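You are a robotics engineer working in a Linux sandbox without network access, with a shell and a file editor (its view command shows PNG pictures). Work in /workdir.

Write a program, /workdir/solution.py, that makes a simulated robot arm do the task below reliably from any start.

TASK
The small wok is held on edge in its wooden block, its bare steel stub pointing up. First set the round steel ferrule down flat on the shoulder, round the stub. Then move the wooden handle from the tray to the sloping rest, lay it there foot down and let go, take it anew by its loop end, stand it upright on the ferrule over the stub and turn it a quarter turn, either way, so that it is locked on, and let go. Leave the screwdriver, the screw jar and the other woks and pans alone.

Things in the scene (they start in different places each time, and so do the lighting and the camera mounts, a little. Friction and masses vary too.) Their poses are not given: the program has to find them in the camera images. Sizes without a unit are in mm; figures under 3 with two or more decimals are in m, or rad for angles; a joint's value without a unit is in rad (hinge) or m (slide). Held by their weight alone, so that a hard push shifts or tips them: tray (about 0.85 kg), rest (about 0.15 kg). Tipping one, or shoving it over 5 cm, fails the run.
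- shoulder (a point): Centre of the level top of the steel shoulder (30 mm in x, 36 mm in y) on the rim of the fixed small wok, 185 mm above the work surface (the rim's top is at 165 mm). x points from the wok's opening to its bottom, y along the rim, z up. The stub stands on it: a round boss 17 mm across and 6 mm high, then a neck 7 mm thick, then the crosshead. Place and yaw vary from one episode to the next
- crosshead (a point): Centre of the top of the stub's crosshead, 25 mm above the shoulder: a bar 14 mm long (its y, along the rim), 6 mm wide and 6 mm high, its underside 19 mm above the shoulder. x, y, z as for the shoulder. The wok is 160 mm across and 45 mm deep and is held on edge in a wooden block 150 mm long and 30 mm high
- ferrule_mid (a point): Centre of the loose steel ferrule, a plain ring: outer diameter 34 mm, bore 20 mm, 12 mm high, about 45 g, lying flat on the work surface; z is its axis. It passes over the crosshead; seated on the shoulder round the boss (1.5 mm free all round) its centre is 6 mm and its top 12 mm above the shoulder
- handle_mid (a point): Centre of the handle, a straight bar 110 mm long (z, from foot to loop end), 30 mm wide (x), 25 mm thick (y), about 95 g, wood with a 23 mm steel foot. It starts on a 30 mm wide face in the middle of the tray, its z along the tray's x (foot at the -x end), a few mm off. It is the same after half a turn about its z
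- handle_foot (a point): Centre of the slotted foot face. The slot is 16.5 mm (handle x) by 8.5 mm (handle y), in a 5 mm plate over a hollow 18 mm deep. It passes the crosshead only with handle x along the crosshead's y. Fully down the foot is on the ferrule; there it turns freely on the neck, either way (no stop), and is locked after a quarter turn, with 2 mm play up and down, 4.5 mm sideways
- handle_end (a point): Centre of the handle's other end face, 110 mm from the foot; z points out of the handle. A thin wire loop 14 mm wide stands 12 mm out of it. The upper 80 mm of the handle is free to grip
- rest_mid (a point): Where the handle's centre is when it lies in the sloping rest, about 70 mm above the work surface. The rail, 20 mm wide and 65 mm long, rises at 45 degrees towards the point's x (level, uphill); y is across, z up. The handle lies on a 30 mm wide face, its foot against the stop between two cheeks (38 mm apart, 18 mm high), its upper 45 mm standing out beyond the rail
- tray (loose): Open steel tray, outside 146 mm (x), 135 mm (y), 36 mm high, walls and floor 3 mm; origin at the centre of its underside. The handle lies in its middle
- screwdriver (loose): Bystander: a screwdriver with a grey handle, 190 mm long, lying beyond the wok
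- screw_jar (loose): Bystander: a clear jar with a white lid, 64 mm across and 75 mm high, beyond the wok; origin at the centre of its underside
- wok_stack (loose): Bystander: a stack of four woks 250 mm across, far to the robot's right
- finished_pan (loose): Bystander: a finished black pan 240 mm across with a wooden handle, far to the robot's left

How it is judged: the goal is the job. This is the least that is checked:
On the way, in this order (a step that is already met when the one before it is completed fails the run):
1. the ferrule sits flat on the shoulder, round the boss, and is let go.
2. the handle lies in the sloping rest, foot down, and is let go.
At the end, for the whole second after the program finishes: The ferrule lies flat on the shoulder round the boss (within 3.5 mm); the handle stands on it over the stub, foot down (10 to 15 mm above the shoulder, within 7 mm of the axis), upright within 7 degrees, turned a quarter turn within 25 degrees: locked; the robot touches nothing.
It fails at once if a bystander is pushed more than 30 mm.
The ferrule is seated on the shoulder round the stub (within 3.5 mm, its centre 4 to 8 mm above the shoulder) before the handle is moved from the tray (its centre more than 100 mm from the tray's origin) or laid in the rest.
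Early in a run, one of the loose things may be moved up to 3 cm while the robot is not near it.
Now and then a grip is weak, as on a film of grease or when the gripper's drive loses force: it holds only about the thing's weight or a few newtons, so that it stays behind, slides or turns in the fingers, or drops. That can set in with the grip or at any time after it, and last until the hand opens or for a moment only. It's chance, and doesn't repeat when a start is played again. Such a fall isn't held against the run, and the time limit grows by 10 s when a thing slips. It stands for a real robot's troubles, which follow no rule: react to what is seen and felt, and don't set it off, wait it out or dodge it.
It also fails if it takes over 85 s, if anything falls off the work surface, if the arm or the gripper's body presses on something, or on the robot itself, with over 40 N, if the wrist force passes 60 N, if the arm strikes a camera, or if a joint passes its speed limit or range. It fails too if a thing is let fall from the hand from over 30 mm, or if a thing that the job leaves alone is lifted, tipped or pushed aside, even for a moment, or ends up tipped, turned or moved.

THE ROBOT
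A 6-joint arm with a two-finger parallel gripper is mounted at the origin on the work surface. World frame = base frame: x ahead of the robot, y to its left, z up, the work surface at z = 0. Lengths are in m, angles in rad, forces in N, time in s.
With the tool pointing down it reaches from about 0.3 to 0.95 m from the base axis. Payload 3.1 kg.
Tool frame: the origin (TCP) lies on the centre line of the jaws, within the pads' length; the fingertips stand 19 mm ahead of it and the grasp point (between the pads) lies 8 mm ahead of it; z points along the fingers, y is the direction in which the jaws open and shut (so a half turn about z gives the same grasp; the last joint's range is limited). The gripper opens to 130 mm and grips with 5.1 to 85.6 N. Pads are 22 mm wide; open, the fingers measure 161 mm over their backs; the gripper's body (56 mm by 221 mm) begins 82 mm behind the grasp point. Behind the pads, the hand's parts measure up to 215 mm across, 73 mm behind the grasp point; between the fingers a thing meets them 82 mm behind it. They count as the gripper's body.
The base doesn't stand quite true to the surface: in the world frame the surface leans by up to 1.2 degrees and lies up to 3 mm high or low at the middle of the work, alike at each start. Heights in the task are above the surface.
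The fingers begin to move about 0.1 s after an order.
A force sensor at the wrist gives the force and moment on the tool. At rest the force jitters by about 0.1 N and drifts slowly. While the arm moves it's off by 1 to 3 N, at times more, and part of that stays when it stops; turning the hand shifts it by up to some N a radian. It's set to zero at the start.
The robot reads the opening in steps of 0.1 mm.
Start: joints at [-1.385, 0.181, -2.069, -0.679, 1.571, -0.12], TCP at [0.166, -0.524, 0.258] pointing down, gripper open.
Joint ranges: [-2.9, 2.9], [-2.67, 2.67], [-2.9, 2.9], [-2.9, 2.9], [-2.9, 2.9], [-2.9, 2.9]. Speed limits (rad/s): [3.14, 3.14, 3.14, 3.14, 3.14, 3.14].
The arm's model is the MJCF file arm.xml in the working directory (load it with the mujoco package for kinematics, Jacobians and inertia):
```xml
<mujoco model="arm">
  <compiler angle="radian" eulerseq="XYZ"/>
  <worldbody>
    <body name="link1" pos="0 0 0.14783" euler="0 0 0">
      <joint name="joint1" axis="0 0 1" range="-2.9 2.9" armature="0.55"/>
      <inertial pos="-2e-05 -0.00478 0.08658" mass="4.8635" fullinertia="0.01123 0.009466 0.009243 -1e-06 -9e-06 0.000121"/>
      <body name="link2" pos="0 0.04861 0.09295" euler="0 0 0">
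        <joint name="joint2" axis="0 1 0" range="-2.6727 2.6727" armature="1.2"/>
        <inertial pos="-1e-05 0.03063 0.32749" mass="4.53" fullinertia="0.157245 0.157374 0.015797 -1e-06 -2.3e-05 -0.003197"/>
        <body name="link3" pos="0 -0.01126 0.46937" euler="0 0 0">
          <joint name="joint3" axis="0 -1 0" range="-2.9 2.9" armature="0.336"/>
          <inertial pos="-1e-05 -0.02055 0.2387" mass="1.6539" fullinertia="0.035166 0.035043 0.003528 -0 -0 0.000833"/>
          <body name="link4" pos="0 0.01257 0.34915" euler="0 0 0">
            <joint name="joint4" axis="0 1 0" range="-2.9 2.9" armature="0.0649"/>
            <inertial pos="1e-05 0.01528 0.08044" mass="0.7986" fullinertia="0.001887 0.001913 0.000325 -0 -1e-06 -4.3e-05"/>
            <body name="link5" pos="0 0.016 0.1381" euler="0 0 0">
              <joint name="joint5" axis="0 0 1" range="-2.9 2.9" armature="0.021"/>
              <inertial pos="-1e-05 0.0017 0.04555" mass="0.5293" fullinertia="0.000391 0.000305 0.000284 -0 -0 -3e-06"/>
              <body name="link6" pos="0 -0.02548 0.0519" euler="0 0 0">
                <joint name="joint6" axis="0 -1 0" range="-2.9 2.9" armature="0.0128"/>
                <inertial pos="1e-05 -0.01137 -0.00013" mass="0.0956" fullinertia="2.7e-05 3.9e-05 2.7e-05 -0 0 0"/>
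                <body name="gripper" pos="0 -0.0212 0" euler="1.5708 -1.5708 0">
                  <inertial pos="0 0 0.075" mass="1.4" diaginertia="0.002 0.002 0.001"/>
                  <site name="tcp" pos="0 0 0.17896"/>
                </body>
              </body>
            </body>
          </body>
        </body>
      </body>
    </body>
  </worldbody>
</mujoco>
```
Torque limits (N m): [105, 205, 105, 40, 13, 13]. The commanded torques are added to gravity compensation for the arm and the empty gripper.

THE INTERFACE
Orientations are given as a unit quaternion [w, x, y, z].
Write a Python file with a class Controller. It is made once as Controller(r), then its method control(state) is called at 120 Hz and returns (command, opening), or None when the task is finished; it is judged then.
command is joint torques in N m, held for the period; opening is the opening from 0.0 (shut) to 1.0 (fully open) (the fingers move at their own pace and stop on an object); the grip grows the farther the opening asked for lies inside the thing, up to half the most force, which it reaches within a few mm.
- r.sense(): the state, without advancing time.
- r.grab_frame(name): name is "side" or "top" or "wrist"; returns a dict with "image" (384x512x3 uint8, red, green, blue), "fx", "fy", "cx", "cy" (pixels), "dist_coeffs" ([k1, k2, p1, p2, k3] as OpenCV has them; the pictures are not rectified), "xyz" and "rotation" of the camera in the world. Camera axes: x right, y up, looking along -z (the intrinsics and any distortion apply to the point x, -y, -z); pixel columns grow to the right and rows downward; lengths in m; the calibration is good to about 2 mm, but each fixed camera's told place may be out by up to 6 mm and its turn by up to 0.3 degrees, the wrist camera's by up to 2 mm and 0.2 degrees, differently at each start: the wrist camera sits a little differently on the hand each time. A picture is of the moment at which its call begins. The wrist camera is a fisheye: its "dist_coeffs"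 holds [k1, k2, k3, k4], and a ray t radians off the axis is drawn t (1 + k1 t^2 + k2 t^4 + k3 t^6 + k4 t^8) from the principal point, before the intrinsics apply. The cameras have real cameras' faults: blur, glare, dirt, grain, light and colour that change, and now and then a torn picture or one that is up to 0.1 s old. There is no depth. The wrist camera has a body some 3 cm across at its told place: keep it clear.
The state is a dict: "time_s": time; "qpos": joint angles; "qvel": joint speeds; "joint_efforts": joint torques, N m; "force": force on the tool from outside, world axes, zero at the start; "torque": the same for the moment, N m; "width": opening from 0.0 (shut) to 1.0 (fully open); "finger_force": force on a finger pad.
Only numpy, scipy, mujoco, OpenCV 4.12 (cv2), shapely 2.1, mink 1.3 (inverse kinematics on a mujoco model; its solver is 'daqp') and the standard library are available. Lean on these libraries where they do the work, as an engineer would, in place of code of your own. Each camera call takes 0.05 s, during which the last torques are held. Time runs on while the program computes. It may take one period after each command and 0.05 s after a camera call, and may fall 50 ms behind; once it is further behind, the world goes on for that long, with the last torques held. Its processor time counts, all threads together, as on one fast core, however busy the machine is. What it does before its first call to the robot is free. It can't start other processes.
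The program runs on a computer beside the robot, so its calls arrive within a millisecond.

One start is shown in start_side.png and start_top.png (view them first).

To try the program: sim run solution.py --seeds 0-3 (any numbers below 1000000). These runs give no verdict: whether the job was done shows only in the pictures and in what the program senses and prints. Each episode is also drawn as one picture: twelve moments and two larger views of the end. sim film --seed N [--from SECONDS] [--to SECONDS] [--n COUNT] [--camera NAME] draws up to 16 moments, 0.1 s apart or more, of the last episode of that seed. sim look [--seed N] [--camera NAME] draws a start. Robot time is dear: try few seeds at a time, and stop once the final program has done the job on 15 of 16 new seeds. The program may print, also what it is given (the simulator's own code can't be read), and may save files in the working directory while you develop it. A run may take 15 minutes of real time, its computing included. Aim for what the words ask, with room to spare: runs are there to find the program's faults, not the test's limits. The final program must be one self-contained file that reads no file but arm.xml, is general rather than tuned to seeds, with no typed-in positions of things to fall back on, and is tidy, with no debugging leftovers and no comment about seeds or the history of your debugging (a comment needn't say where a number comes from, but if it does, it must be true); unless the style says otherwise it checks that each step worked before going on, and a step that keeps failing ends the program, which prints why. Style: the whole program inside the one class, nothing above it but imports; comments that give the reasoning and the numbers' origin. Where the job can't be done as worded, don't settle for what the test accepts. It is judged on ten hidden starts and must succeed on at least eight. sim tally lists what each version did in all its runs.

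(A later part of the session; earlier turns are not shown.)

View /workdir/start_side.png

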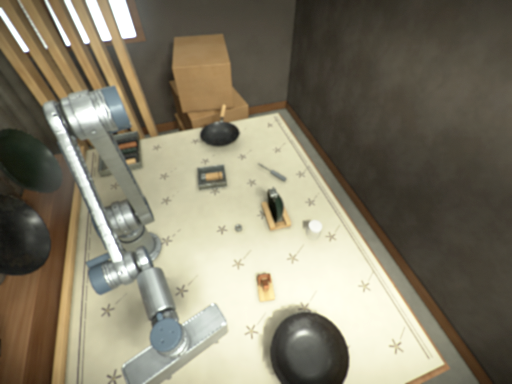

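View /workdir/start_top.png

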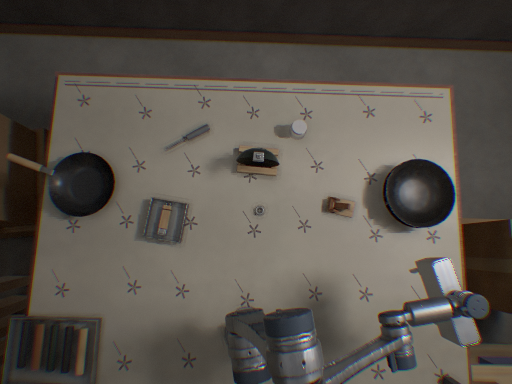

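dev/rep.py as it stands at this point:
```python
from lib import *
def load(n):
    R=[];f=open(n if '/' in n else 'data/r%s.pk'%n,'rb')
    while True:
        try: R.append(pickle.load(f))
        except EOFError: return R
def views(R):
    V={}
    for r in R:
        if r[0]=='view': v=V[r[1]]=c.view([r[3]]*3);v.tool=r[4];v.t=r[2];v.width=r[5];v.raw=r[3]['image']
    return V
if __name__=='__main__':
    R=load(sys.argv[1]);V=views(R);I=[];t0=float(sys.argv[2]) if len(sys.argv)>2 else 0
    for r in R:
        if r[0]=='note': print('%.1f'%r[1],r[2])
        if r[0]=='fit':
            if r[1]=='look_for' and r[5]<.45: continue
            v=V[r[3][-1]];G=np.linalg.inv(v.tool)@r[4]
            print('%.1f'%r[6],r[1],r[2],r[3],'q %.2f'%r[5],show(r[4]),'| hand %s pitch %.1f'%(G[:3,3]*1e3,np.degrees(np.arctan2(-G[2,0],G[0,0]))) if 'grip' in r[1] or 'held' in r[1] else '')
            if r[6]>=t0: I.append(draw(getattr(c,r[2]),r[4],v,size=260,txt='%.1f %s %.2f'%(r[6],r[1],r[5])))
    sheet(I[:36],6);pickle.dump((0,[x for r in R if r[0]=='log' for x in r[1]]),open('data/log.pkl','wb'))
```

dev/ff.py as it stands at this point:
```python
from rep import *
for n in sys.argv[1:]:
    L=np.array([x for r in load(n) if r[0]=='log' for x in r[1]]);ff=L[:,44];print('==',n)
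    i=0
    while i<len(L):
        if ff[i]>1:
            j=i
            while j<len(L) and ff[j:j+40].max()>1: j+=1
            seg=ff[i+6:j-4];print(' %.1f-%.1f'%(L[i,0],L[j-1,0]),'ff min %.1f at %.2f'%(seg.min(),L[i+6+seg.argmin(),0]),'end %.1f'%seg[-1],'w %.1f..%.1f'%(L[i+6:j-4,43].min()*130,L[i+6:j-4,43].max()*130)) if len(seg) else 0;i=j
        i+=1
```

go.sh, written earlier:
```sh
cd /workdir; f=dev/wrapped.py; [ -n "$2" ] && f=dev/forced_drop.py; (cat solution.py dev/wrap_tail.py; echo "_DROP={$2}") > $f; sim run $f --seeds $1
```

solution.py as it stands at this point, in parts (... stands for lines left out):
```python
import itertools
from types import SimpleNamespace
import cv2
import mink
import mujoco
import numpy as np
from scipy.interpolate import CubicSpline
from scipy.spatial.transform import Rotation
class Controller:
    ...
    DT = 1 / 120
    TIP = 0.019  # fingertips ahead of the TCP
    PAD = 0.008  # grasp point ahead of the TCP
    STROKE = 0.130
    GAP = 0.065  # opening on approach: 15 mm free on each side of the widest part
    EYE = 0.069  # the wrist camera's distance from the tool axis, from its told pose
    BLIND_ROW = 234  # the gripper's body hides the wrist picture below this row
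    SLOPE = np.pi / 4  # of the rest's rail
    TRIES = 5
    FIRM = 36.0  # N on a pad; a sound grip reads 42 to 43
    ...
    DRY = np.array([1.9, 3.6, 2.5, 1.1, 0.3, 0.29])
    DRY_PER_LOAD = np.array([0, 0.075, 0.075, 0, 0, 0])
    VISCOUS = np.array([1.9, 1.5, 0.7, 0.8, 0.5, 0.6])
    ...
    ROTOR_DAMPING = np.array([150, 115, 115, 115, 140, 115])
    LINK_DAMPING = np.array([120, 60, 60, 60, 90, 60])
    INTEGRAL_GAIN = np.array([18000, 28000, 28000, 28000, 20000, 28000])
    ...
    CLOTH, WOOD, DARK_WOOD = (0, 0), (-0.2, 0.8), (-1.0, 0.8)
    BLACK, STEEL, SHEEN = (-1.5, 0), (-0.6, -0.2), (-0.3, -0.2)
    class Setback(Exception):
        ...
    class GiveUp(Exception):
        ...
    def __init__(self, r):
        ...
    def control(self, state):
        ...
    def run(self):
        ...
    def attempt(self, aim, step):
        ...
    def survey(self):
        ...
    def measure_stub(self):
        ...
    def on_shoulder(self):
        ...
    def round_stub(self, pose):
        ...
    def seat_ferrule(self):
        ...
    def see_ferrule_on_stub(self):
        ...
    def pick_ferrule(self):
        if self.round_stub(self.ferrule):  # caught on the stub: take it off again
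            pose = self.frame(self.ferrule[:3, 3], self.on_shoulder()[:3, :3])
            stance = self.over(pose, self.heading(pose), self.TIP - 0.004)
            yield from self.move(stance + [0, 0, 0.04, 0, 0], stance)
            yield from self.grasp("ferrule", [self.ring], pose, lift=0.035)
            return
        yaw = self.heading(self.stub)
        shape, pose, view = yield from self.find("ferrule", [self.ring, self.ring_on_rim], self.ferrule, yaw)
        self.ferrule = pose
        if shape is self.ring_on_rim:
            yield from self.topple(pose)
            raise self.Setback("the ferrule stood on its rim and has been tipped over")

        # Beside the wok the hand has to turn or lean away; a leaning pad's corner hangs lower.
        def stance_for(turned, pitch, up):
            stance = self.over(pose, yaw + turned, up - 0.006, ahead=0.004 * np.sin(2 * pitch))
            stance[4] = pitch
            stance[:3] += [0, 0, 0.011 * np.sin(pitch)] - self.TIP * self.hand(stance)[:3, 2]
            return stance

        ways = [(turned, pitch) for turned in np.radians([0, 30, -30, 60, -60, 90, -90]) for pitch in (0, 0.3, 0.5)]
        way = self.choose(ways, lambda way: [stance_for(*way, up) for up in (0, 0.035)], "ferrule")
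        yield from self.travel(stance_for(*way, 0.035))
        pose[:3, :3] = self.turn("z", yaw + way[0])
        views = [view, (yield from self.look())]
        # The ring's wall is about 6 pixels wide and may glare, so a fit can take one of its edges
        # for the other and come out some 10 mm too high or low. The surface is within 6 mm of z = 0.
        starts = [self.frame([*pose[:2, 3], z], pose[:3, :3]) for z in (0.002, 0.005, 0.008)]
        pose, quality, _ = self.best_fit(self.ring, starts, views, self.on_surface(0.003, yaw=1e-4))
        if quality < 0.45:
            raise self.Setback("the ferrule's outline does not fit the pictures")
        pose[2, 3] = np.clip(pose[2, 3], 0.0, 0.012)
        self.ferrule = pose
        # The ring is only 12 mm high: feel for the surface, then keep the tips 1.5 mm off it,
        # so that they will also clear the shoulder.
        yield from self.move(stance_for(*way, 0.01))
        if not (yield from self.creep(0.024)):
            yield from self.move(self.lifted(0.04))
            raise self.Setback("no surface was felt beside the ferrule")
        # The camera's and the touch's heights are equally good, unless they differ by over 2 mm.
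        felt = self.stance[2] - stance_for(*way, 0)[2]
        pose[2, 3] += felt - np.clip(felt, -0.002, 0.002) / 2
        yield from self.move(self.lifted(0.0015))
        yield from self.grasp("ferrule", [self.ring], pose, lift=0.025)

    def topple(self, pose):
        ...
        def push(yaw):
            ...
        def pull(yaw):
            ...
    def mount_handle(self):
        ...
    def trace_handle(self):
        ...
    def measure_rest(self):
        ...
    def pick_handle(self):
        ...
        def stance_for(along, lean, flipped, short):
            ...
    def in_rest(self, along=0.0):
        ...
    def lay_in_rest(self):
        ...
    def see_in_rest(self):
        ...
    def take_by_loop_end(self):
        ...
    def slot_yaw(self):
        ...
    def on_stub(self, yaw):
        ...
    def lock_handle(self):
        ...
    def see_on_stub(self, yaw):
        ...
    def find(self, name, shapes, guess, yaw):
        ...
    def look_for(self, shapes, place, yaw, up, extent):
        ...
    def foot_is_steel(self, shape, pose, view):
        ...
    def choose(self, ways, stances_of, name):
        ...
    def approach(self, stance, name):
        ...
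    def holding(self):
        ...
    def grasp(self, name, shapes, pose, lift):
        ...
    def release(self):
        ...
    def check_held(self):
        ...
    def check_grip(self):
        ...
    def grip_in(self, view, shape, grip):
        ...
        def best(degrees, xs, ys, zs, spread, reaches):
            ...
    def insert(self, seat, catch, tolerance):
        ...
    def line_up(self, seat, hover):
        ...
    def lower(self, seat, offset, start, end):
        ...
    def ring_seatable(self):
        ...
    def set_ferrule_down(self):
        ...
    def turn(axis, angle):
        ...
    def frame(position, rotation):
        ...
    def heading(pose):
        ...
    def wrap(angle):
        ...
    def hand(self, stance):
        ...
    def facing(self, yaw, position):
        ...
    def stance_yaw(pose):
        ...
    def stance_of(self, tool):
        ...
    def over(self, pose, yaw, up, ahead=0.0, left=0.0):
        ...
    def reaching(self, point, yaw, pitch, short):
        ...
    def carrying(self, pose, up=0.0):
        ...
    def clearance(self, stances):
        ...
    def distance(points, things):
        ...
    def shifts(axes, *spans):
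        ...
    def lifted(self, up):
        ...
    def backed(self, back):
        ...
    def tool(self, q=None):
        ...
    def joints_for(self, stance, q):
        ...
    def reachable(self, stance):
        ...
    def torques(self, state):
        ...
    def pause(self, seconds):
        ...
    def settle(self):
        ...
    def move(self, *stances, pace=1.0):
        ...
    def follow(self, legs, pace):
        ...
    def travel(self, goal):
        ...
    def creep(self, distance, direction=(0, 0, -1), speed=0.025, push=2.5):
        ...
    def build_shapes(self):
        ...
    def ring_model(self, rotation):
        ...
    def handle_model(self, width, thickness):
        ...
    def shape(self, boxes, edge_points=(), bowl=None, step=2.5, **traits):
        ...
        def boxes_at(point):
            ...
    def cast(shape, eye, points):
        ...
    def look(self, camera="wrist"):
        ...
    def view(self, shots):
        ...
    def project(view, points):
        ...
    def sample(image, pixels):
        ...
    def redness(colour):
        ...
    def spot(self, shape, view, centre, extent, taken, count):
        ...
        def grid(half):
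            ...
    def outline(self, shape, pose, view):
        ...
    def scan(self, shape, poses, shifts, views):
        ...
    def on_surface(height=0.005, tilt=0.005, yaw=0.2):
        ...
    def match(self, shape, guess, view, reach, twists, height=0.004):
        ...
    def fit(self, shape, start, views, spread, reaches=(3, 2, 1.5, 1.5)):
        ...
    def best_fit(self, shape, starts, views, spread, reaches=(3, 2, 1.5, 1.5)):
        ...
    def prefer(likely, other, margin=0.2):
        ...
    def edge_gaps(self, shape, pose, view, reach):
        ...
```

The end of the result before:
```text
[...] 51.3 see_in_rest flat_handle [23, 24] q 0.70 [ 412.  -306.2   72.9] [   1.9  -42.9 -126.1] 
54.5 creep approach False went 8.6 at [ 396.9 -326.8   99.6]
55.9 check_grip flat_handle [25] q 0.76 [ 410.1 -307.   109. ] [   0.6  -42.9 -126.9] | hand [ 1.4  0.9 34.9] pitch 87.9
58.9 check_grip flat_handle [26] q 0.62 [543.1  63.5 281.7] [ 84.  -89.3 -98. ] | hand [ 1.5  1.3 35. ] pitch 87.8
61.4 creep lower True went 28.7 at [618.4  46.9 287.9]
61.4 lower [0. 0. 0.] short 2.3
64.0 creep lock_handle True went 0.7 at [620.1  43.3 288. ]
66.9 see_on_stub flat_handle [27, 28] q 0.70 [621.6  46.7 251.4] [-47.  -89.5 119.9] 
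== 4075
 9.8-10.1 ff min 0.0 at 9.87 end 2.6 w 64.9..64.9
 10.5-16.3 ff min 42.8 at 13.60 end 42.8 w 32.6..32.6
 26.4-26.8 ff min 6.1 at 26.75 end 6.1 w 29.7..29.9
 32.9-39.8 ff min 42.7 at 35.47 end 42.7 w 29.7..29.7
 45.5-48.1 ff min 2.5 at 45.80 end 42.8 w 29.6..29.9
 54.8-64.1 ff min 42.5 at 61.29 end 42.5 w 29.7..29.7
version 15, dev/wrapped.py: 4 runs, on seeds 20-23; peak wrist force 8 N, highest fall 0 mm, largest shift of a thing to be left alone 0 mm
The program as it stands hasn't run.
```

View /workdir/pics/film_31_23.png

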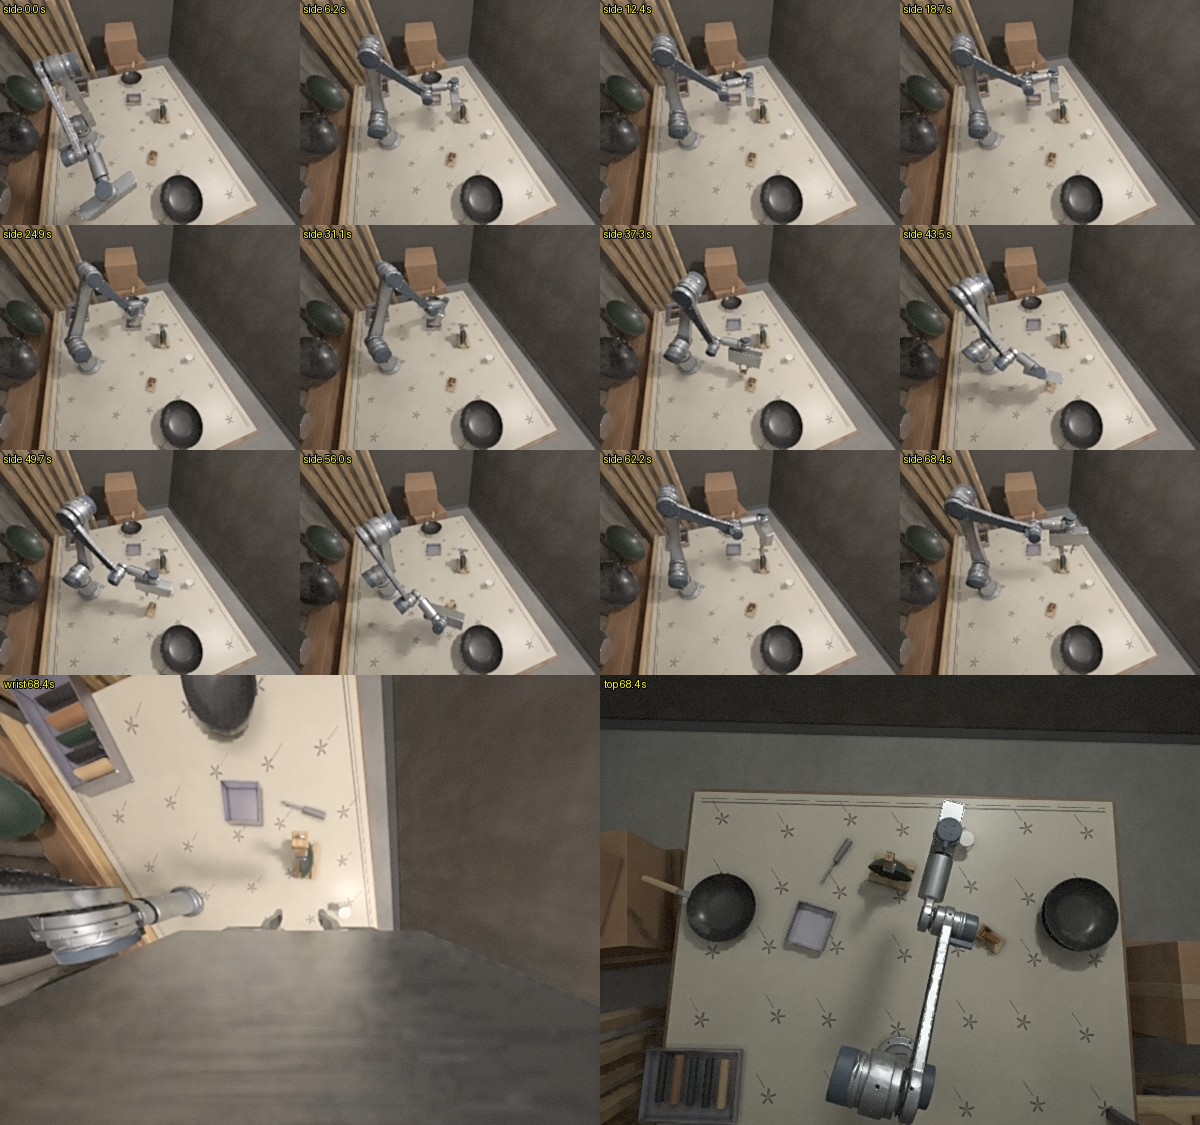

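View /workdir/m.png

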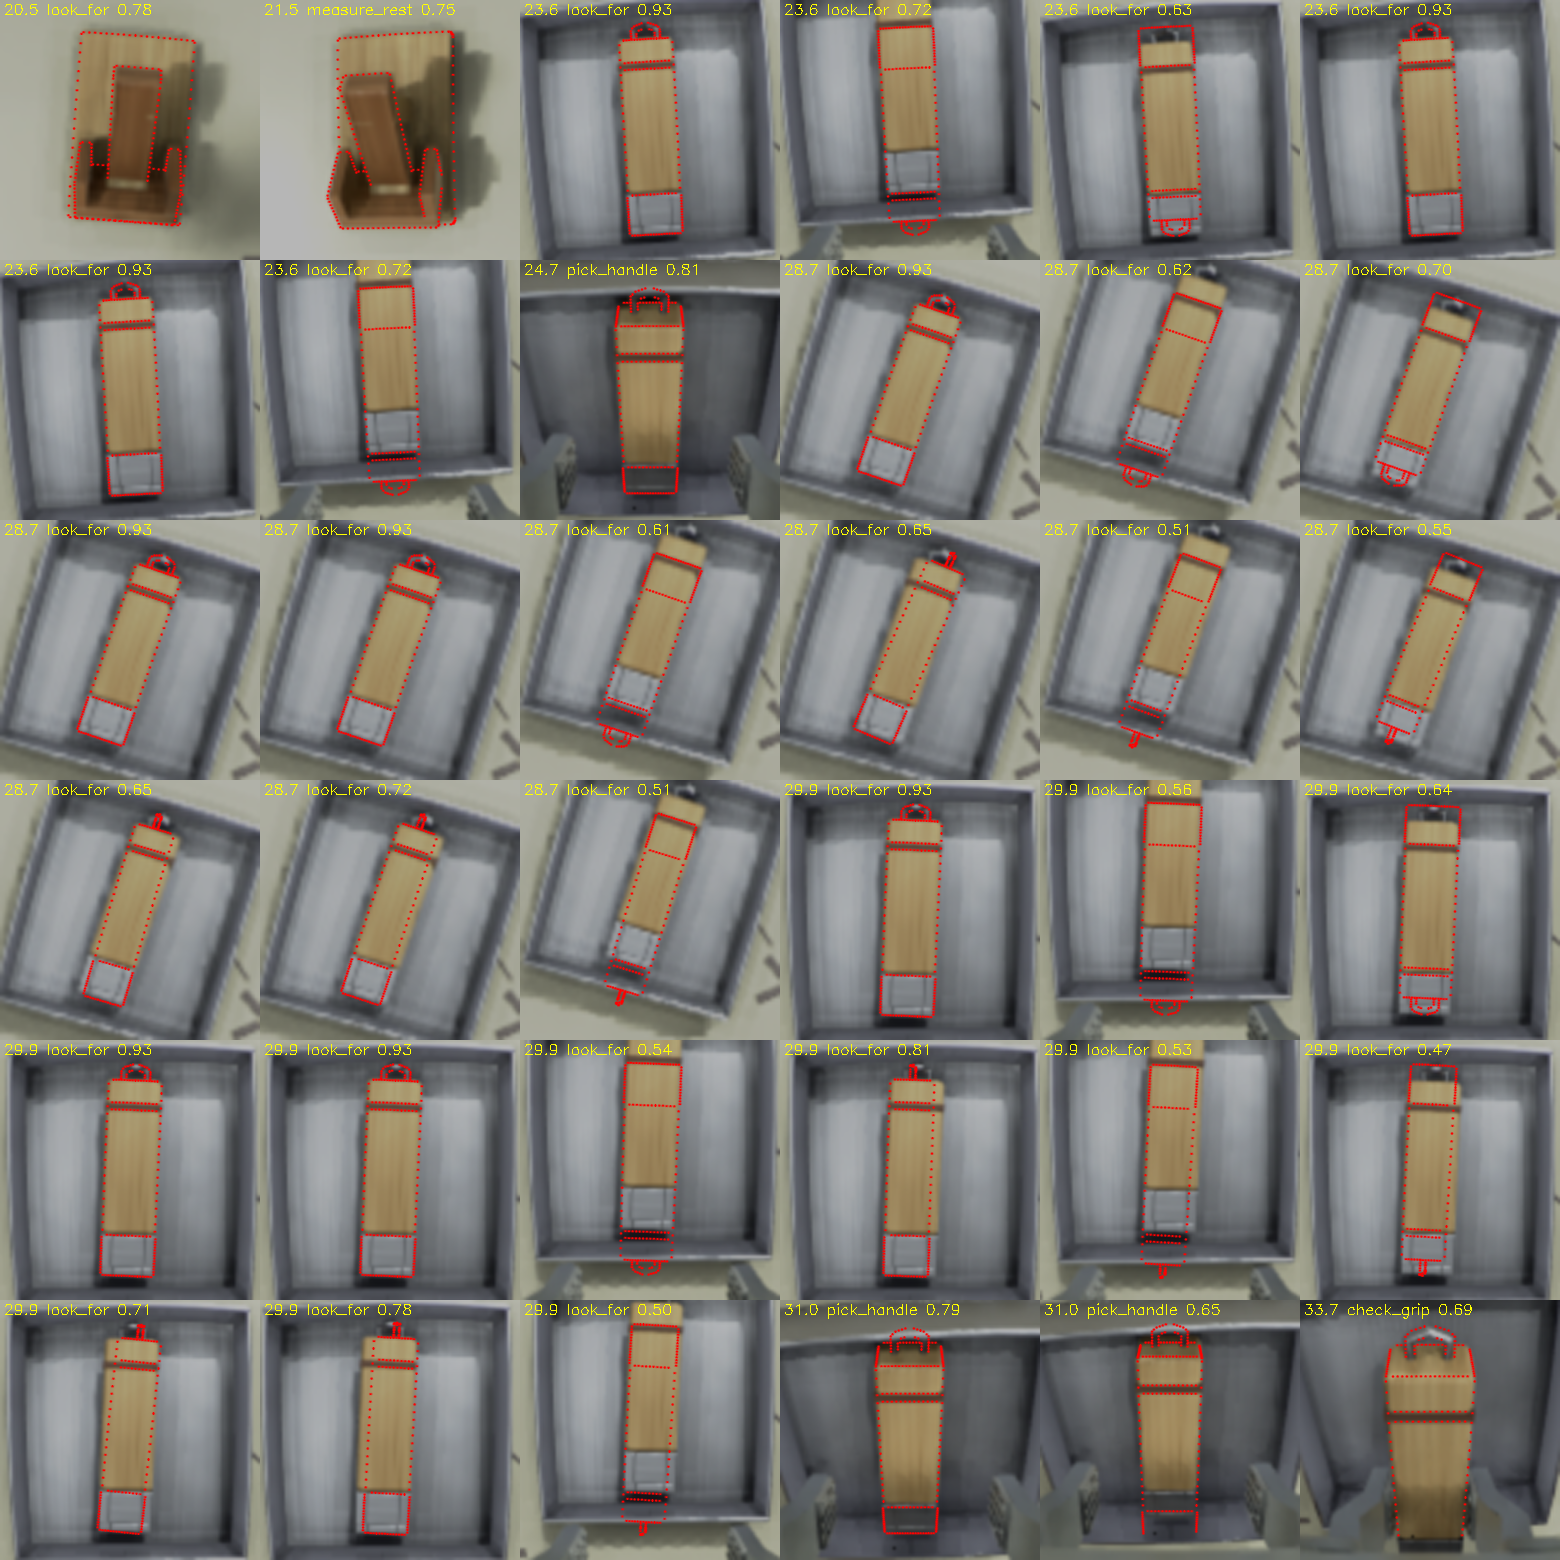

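```bash
cd /workdir && cat > /tmp/e.py <<'E'
exec(open('dev/ed.py').read())
between("        # The ring's wall is about 6 pixels","        starts = [self.frame([*pose[:2, 3], z]",'''        # The ring's wall is about 5 pixels wide and may glare, so a loose fit can take one of its
        # edges for the other and get the height wrong. But the surface is within about 6 mm of
        # z = 0: 3 mm, and a lean of 1.2 degrees over 0.15 m.
''')
save()
E
python /tmp/e.py; grep -n -i -E "seed|debug|todo|fixme" solution.py; md5sum solution.py; sim run solution.py --seeds 100-103
```

```text
52a6b94d9efaef172655a2ac6a1119d0  solution.py
seed 100: ran (51.71 s, 3.14 s of it while the program computed)
  peaks (forces smoothed over 0.04 s; joint_speed as a share of its limit): {'wrist_N': 6.18, 'joint_speed': 0.69}
  printed:
    Done at 50.2 s: the handle is locked on.
seed 101: ran (53.24 s, 3.18 s of it while the program computed)
  peaks (forces smoothed over 0.04 s; joint_speed as a share of its limit): {'wrist_N': 6.65, 'joint_speed': 0.67}
  printed:
    Done at 51.7 s: the handle is locked on.
seed 102: ran (51.64 s, 3.25 s of it while the program computed)
  peaks (forces smoothed over 0.04 s; joint_speed as a share of its limit): {'wrist_N': 7.02, 'joint_speed': 0.68}
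  printed:
    Done at 50.1 s: the handle is locked on.
seed 103: ran (79.91 s, 3.44 s of it while the program computed)
  peaks (forces smoothed over 0.04 s; joint_speed as a share of its limit): {'wrist_N': 7.77, 'joint_speed': 0.67}
  printed:
    29.6 s, trying to stand the handle on the stub: the grip on the handle was weak, so it was put back
    Done at 78.4 s: the handle is locked on.
seed 100 drawn, picture: /workdir/pics/film_35_100.png
seed 101 drawn, picture: /workdir/pics/film_35_101.png
seed 102 drawn, picture: /workdir/pics/film_35_102.png
seed 103 drawn, picture: /workdir/pics/film_35_103.png
4 run
```

View /workdir/pics/film_35_103.png

```bash
cd /workdir && sim film --seed 103 --from 44 --to 76 --n 16 --camera wrist
```

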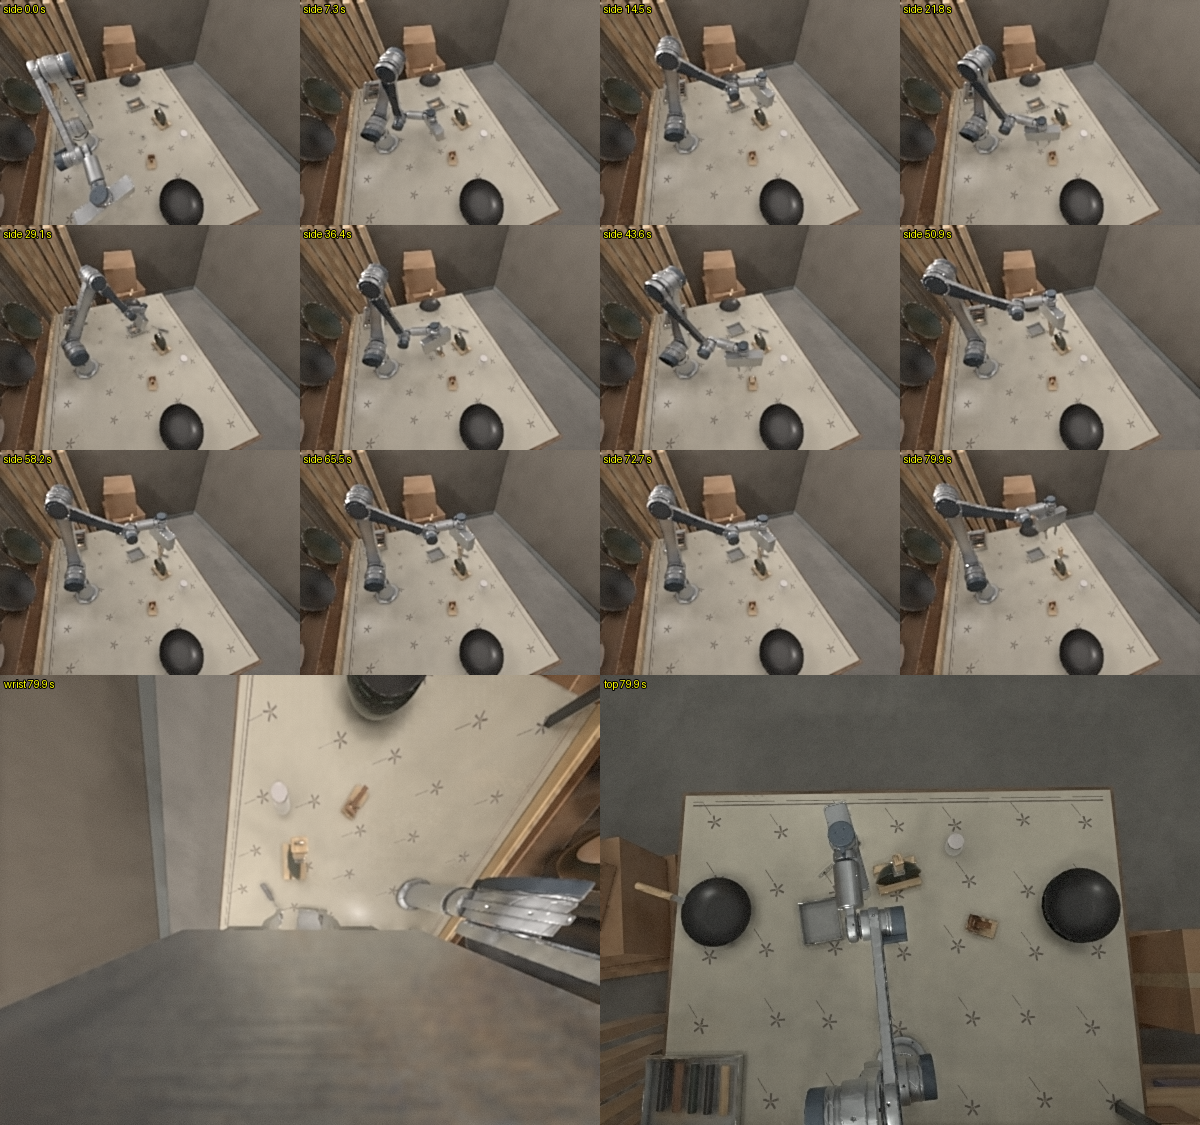

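```text
picture: /workdir/pics/part_1_103.png
```

View /workdir/pics/part_1_103.png

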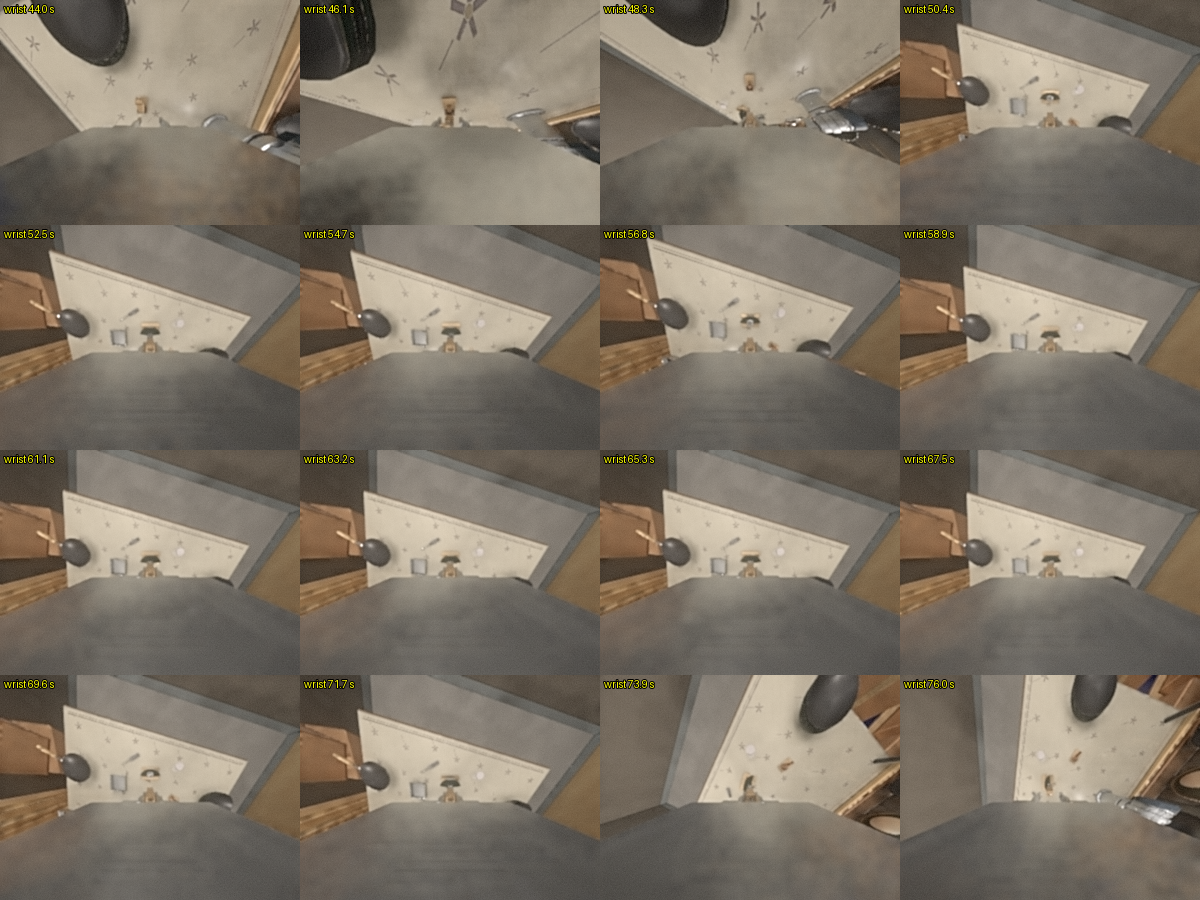

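```bash
cd /workdir && bash dev/go.sh 103 | tee /tmp/o; n=$(grep -o 'r[0-9]*\.pk' /tmp/o | tr -dc 0-9); python dev/rep.py $n 0 | grep -v look_for; python dev/ff.py $n; echo $n
```

View /workdir/m.png

```text
seed 103: ran (59.03 s, 3.17 s of it while the program computed)
  peaks (forces smoothed over 0.04 s; joint_speed as a share of its limit): {'wrist_N': 6.69, 'joint_speed': 0.67}
  printed:
    data/r9048.pk
      lower -1.1
      lower 13.1
      lower 13.2
      lower -0.3
    Done at 57.5 s: the handle is locked on.
seed 103 drawn, picture: /workdir/pics/film_36_103.png
1 run
3.4 measure_stub wok_shape [1] q 0.85 [600.4   2.5 184.9] [ 0. -0. 15.] 
6.0 measure_stub wok_shape [1, 2, 3, 4] q 0.74 [600.1   2.6 184.5] [-0.1 -0.1 14.7] 
8.5 pick_ferrule ring [5, 6] q 0.73 [429.4 -91.2   3.8] [-0.  -0.  14.7] 
10.4 creep pick_ferrule True went 8.8 at [429.7 -91.2  18. ]
11.5 check_grip ring [7] q 0.77 [430.1 -93.2  29.2] [ 0.   0.2 14.7] | hand [ 0.3  2.2 15.2] pitch -0.2
13.6 check_grip ring [8] q 0.70 [522.7 -18.4 233.5] [-0.1  0.4 14.7] | hand [ 0.3  2.5 15.2] pitch -0.5
16.8 creep lower True went 44.1 at [599.2   4.9 204.5]
16.8 lower [0. 0. 0.] short -1.1
18.9 see_ferrule_on_stub ring [10] q 0.88 [600.2   3.1 192.5] [ 0.  -0.  14.7] 
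18.9 see_ferrule_on_stub ring [9, 10] q 0.67 [600.4   3.  190.4] [ 0.2 -0.5 14.7] 
22.1 measure_rest rest_shape [11, 12] q 0.71 [ 440.  -279.4   72.4] [   0.1   -0.1 -106.4] 
25.1 pick_handle flat_handle [13, 14] q 0.81 [463.  276.9   9.3] [-0.  -0.2  7.9] 
26.4 creep approach False went 11.1 at [458.2 276.2  22.1]
27.4 check_grip flat_handle [15] q 0.59 [463.1 275.1  54.1] [-0.   0.1  8.2] | hand [9.7 1.8 9.8] pitch 24.7
30.8 check_grip flat_handle [16] q 0.66 [ 381.6 -230.4  102.2] [  -0.3  -44.8 -106.1] | hand [9.3 1.9 9.8] pitch 24.4
30.8 lay_in_rest rest_shape [16] q 0.67 [ 440.3 -279.2   72.4] [   0.2   -0.2 -105.8] 
33.5 creep lay_in_rest True went 12.9 at [ 445.5 -269.1   78.1]
35.7 see_in_rest flat_handle [17] q 0.66 [ 438.9 -279.8   73.1] [   1.4  -45.  -108.2] 
35.7 see_in_rest flat_handle [17, 18] q 0.70 [ 438.9 -279.8   72.6] [   2.1  -44.9 -108.8] 
35.7 see_in_rest flat_handle [17, 18] q 0.69 [ 439.4 -278.7   71.7] [   1.4  -43.1 -108.4] 
39.4 creep approach False went 8.6 at [ 430.9 -303.    97. ]
40.3 check_grip flat_handle [19] q 0.80 [ 437.8 -279.1  107.8] [   0.5  -43.7 -109.5] | hand [-0.5  1.2 34.7] pitch 88.7
44.0 check_grip flat_handle [20] q 0.61 [525.1 -16.7 282.6] [ 172.2  -86.  -157.5] | hand [ 2.   0.8 34.9] pitch 92.8
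46.2 creep lower True went 17.9 at [599.8   3.1 299.5]
46.2 lower [0. 0. 0.] short 13.1
48.1 creep lower True went 15.9 at [598.1   9.4 299.6]
48.1 lower [-1.6  6.3  0. ] short 13.2
49.2 check_grip flat_handle [21] q 0.61 [520.3 -17.9 282.4] [ 12.2 -85.8   2.5] | hand [-0.7  1.5 35.2] pitch 88.6
51.9 creep lower True went 31.3 at [599.8   3.8 286.4]
51.9 lower [0. 0. 0.] short -0.3
54.4 creep lock_handle True went 0.9 at [601.1   4.9 286.4]
57.5 see_on_stub flat_handle [22, 23] q 0.69 [599.    7.5 250.3] [179.  -89.2 107.6] 
== 9048
 10.1-10.4 ff min 0.0 at 10.12 end 2.5 w 64.9..64.9
 10.8-16.9 ff min 42.8 at 13.22 end 42.8 w 32.6..32.6
 26.7-33.5 ff min 42.5 at 33.33 end 42.5 w 29.7..29.7
 39.6-54.5 ff min 42.4 at 54.27 end 42.4 w 29.9..29.9
9048
```

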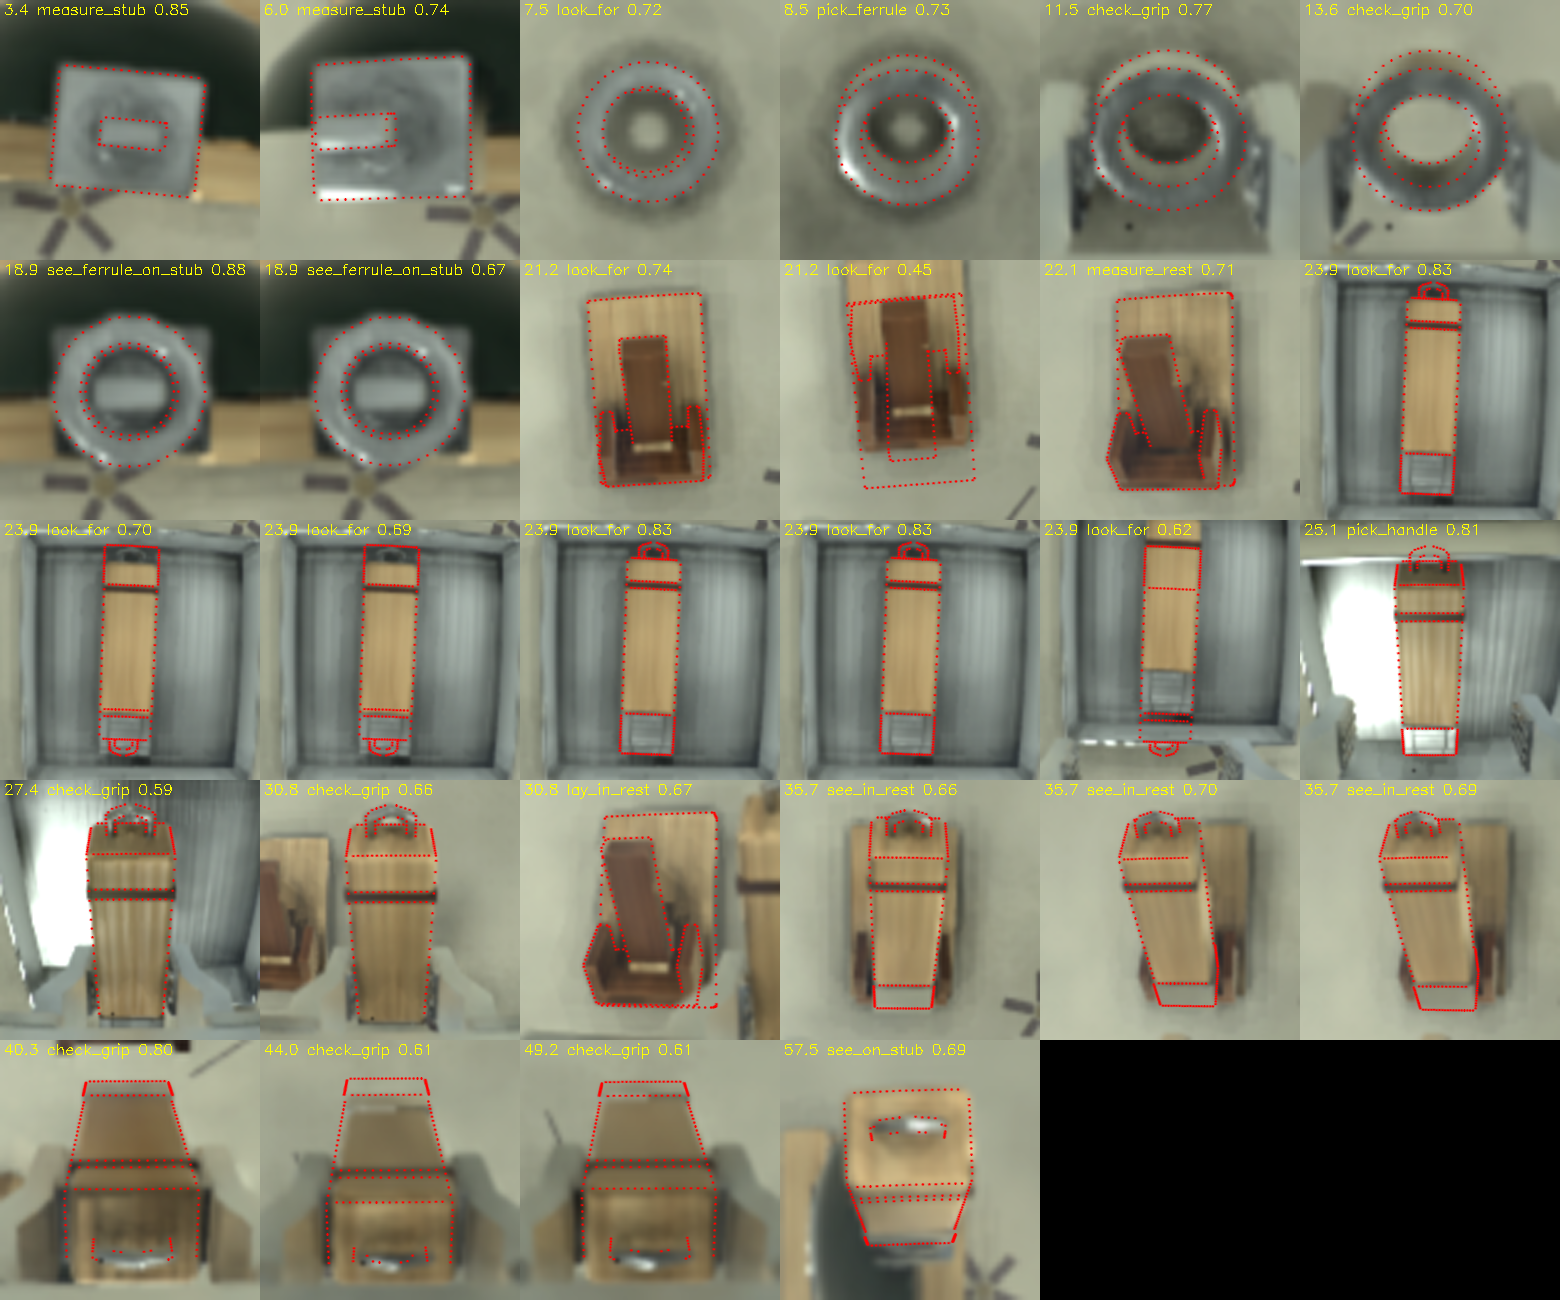

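```bash
cd /workdir && cat dev/griptest.py; cat > dev/t25.py <<'E'
from rep import *
R=load('9048');V=views(R);F=[r for r in R if r[0]=='fit' and r[1]=='check_grip'][-3:]
G=[np.linalg.inv(V[f[3][0]].tool)@f[4] for f in F];I=[];J=[]
bf=c.best_fit
def spy(*a,**k):
    r=bf(*a,**k);g=np.linalg.inv(v.tool)@r[0];print('   ',g[:3,3]*1e3,'pitch %.1f foot %s q %.2f ev %.1f'%(np.degrees(np.arctan2(-g[2,0],g[0,0])),(g@[-.055,0,0,1])[:3]*1e3,r[1],r[2]));return r
c.best_fit=spy
for k,g in ((19,G[0]),(20,G[0]),(21,G[1])):
    v=V[k];print(k,v.faint);o=c.grip_in(v,c.flat_handle,g);print('  ->',(o@[-.055,0,0,1])[:3]*1e3)
    I.append(draw(c.flat_handle,v.tool@G[0],v,size=520,h=34));J.append(cv2.resize(cv2.getRectSubPix(v.raw,(69,69),tuple(np.round((lambda p:(p.max(0)+p.min(0))/2)(c.outline(c.flat_handle,v.tool@G[0],v)[1]))))[:,:,::-1],(520,520),interpolation=cv2.INTER_CUBIC))
sheet(I+J,3)
E
python dev/t25.py
```

View /workdir/m.png

```text
from rep import *
I=[]
def par(G): return np.r_[G[:3,3]*1e3,np.degrees(np.arctan2(-G[2,0],G[0,0]))]
orig=c.best_fit;Q=[]
def fit(*a,**k): r=orig(*a,**k);Q.append(r[2]);return r
c.best_fit=fit
for n in sys.argv[1:]:
    R=load(n);V=views(R)
    for f in [r for r in R if r[0]=='fit' and r[1]=='check_grip' and r[2]=='flat_handle']:
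        v=V[f[3][0]];s=getattr(c,f[2]);p=par(np.linalg.inv(v.tool)@f[4])
        x,z,a=(9.8,10,25) if p[3]<60 else (0,35,90)
        G=c.frame([x/1e3,0,z/1e3],c.turn('y',np.radians(a))*[1,-1,-1]);Q.clear();G1=c.grip_in(v,s,G)
        print(n,par(G1),np.array(Q));I.append(draw(s,v.tool@G1,v,230))
sheet(I,7)
19 0.05
    [-0.3  1.5 34.7] pitch 88.7 foot [-1.6  0.7 89.7] q 0.84 ev 54.9
    [-0.3  1.5 34.7] pitch 88.7 foot [-1.6  0.7 89.7] q 0.84 ev 54.9
    [ 1.7  2.2 28.1] pitch 88.2 foot [-0.1  1.1 83. ] q 0.80 ev 52.2
  -> [-1.7  0.5 89.7]
20 0.05
    [-0.7  1.6 34.7] pitch 88.8 foot [-1.8  0.9 89.7] q 0.60 ev 26.0
    [ 2.4  0.6 34.7] pitch 92.7 foot [ 5.1  0.1 89.6] q 0.59 ev 28.7
    [ 1.6  1.2 37.3] pitch 93.0 foot [ 4.5  0.4 92.2] q 0.62 ev 29.1
  -> [ 4.7  0.2 89.6]
21 0.05
    [ 2.3  1.7 34.9] pitch 92.8 foot [ 5.   1.1 89.8] q 0.59 ev 24.4
    [-0.7  1.6 35. ] pitch 88.6 foot [-2.   1.  89.9] q 0.65 ev 34.1
    [-2.2  1.5 40.4] pitch 89.1 foot [-3.1  1.1 95.4] q 0.70 ev 38.8
  -> [-2.   0.8 89.9]
```

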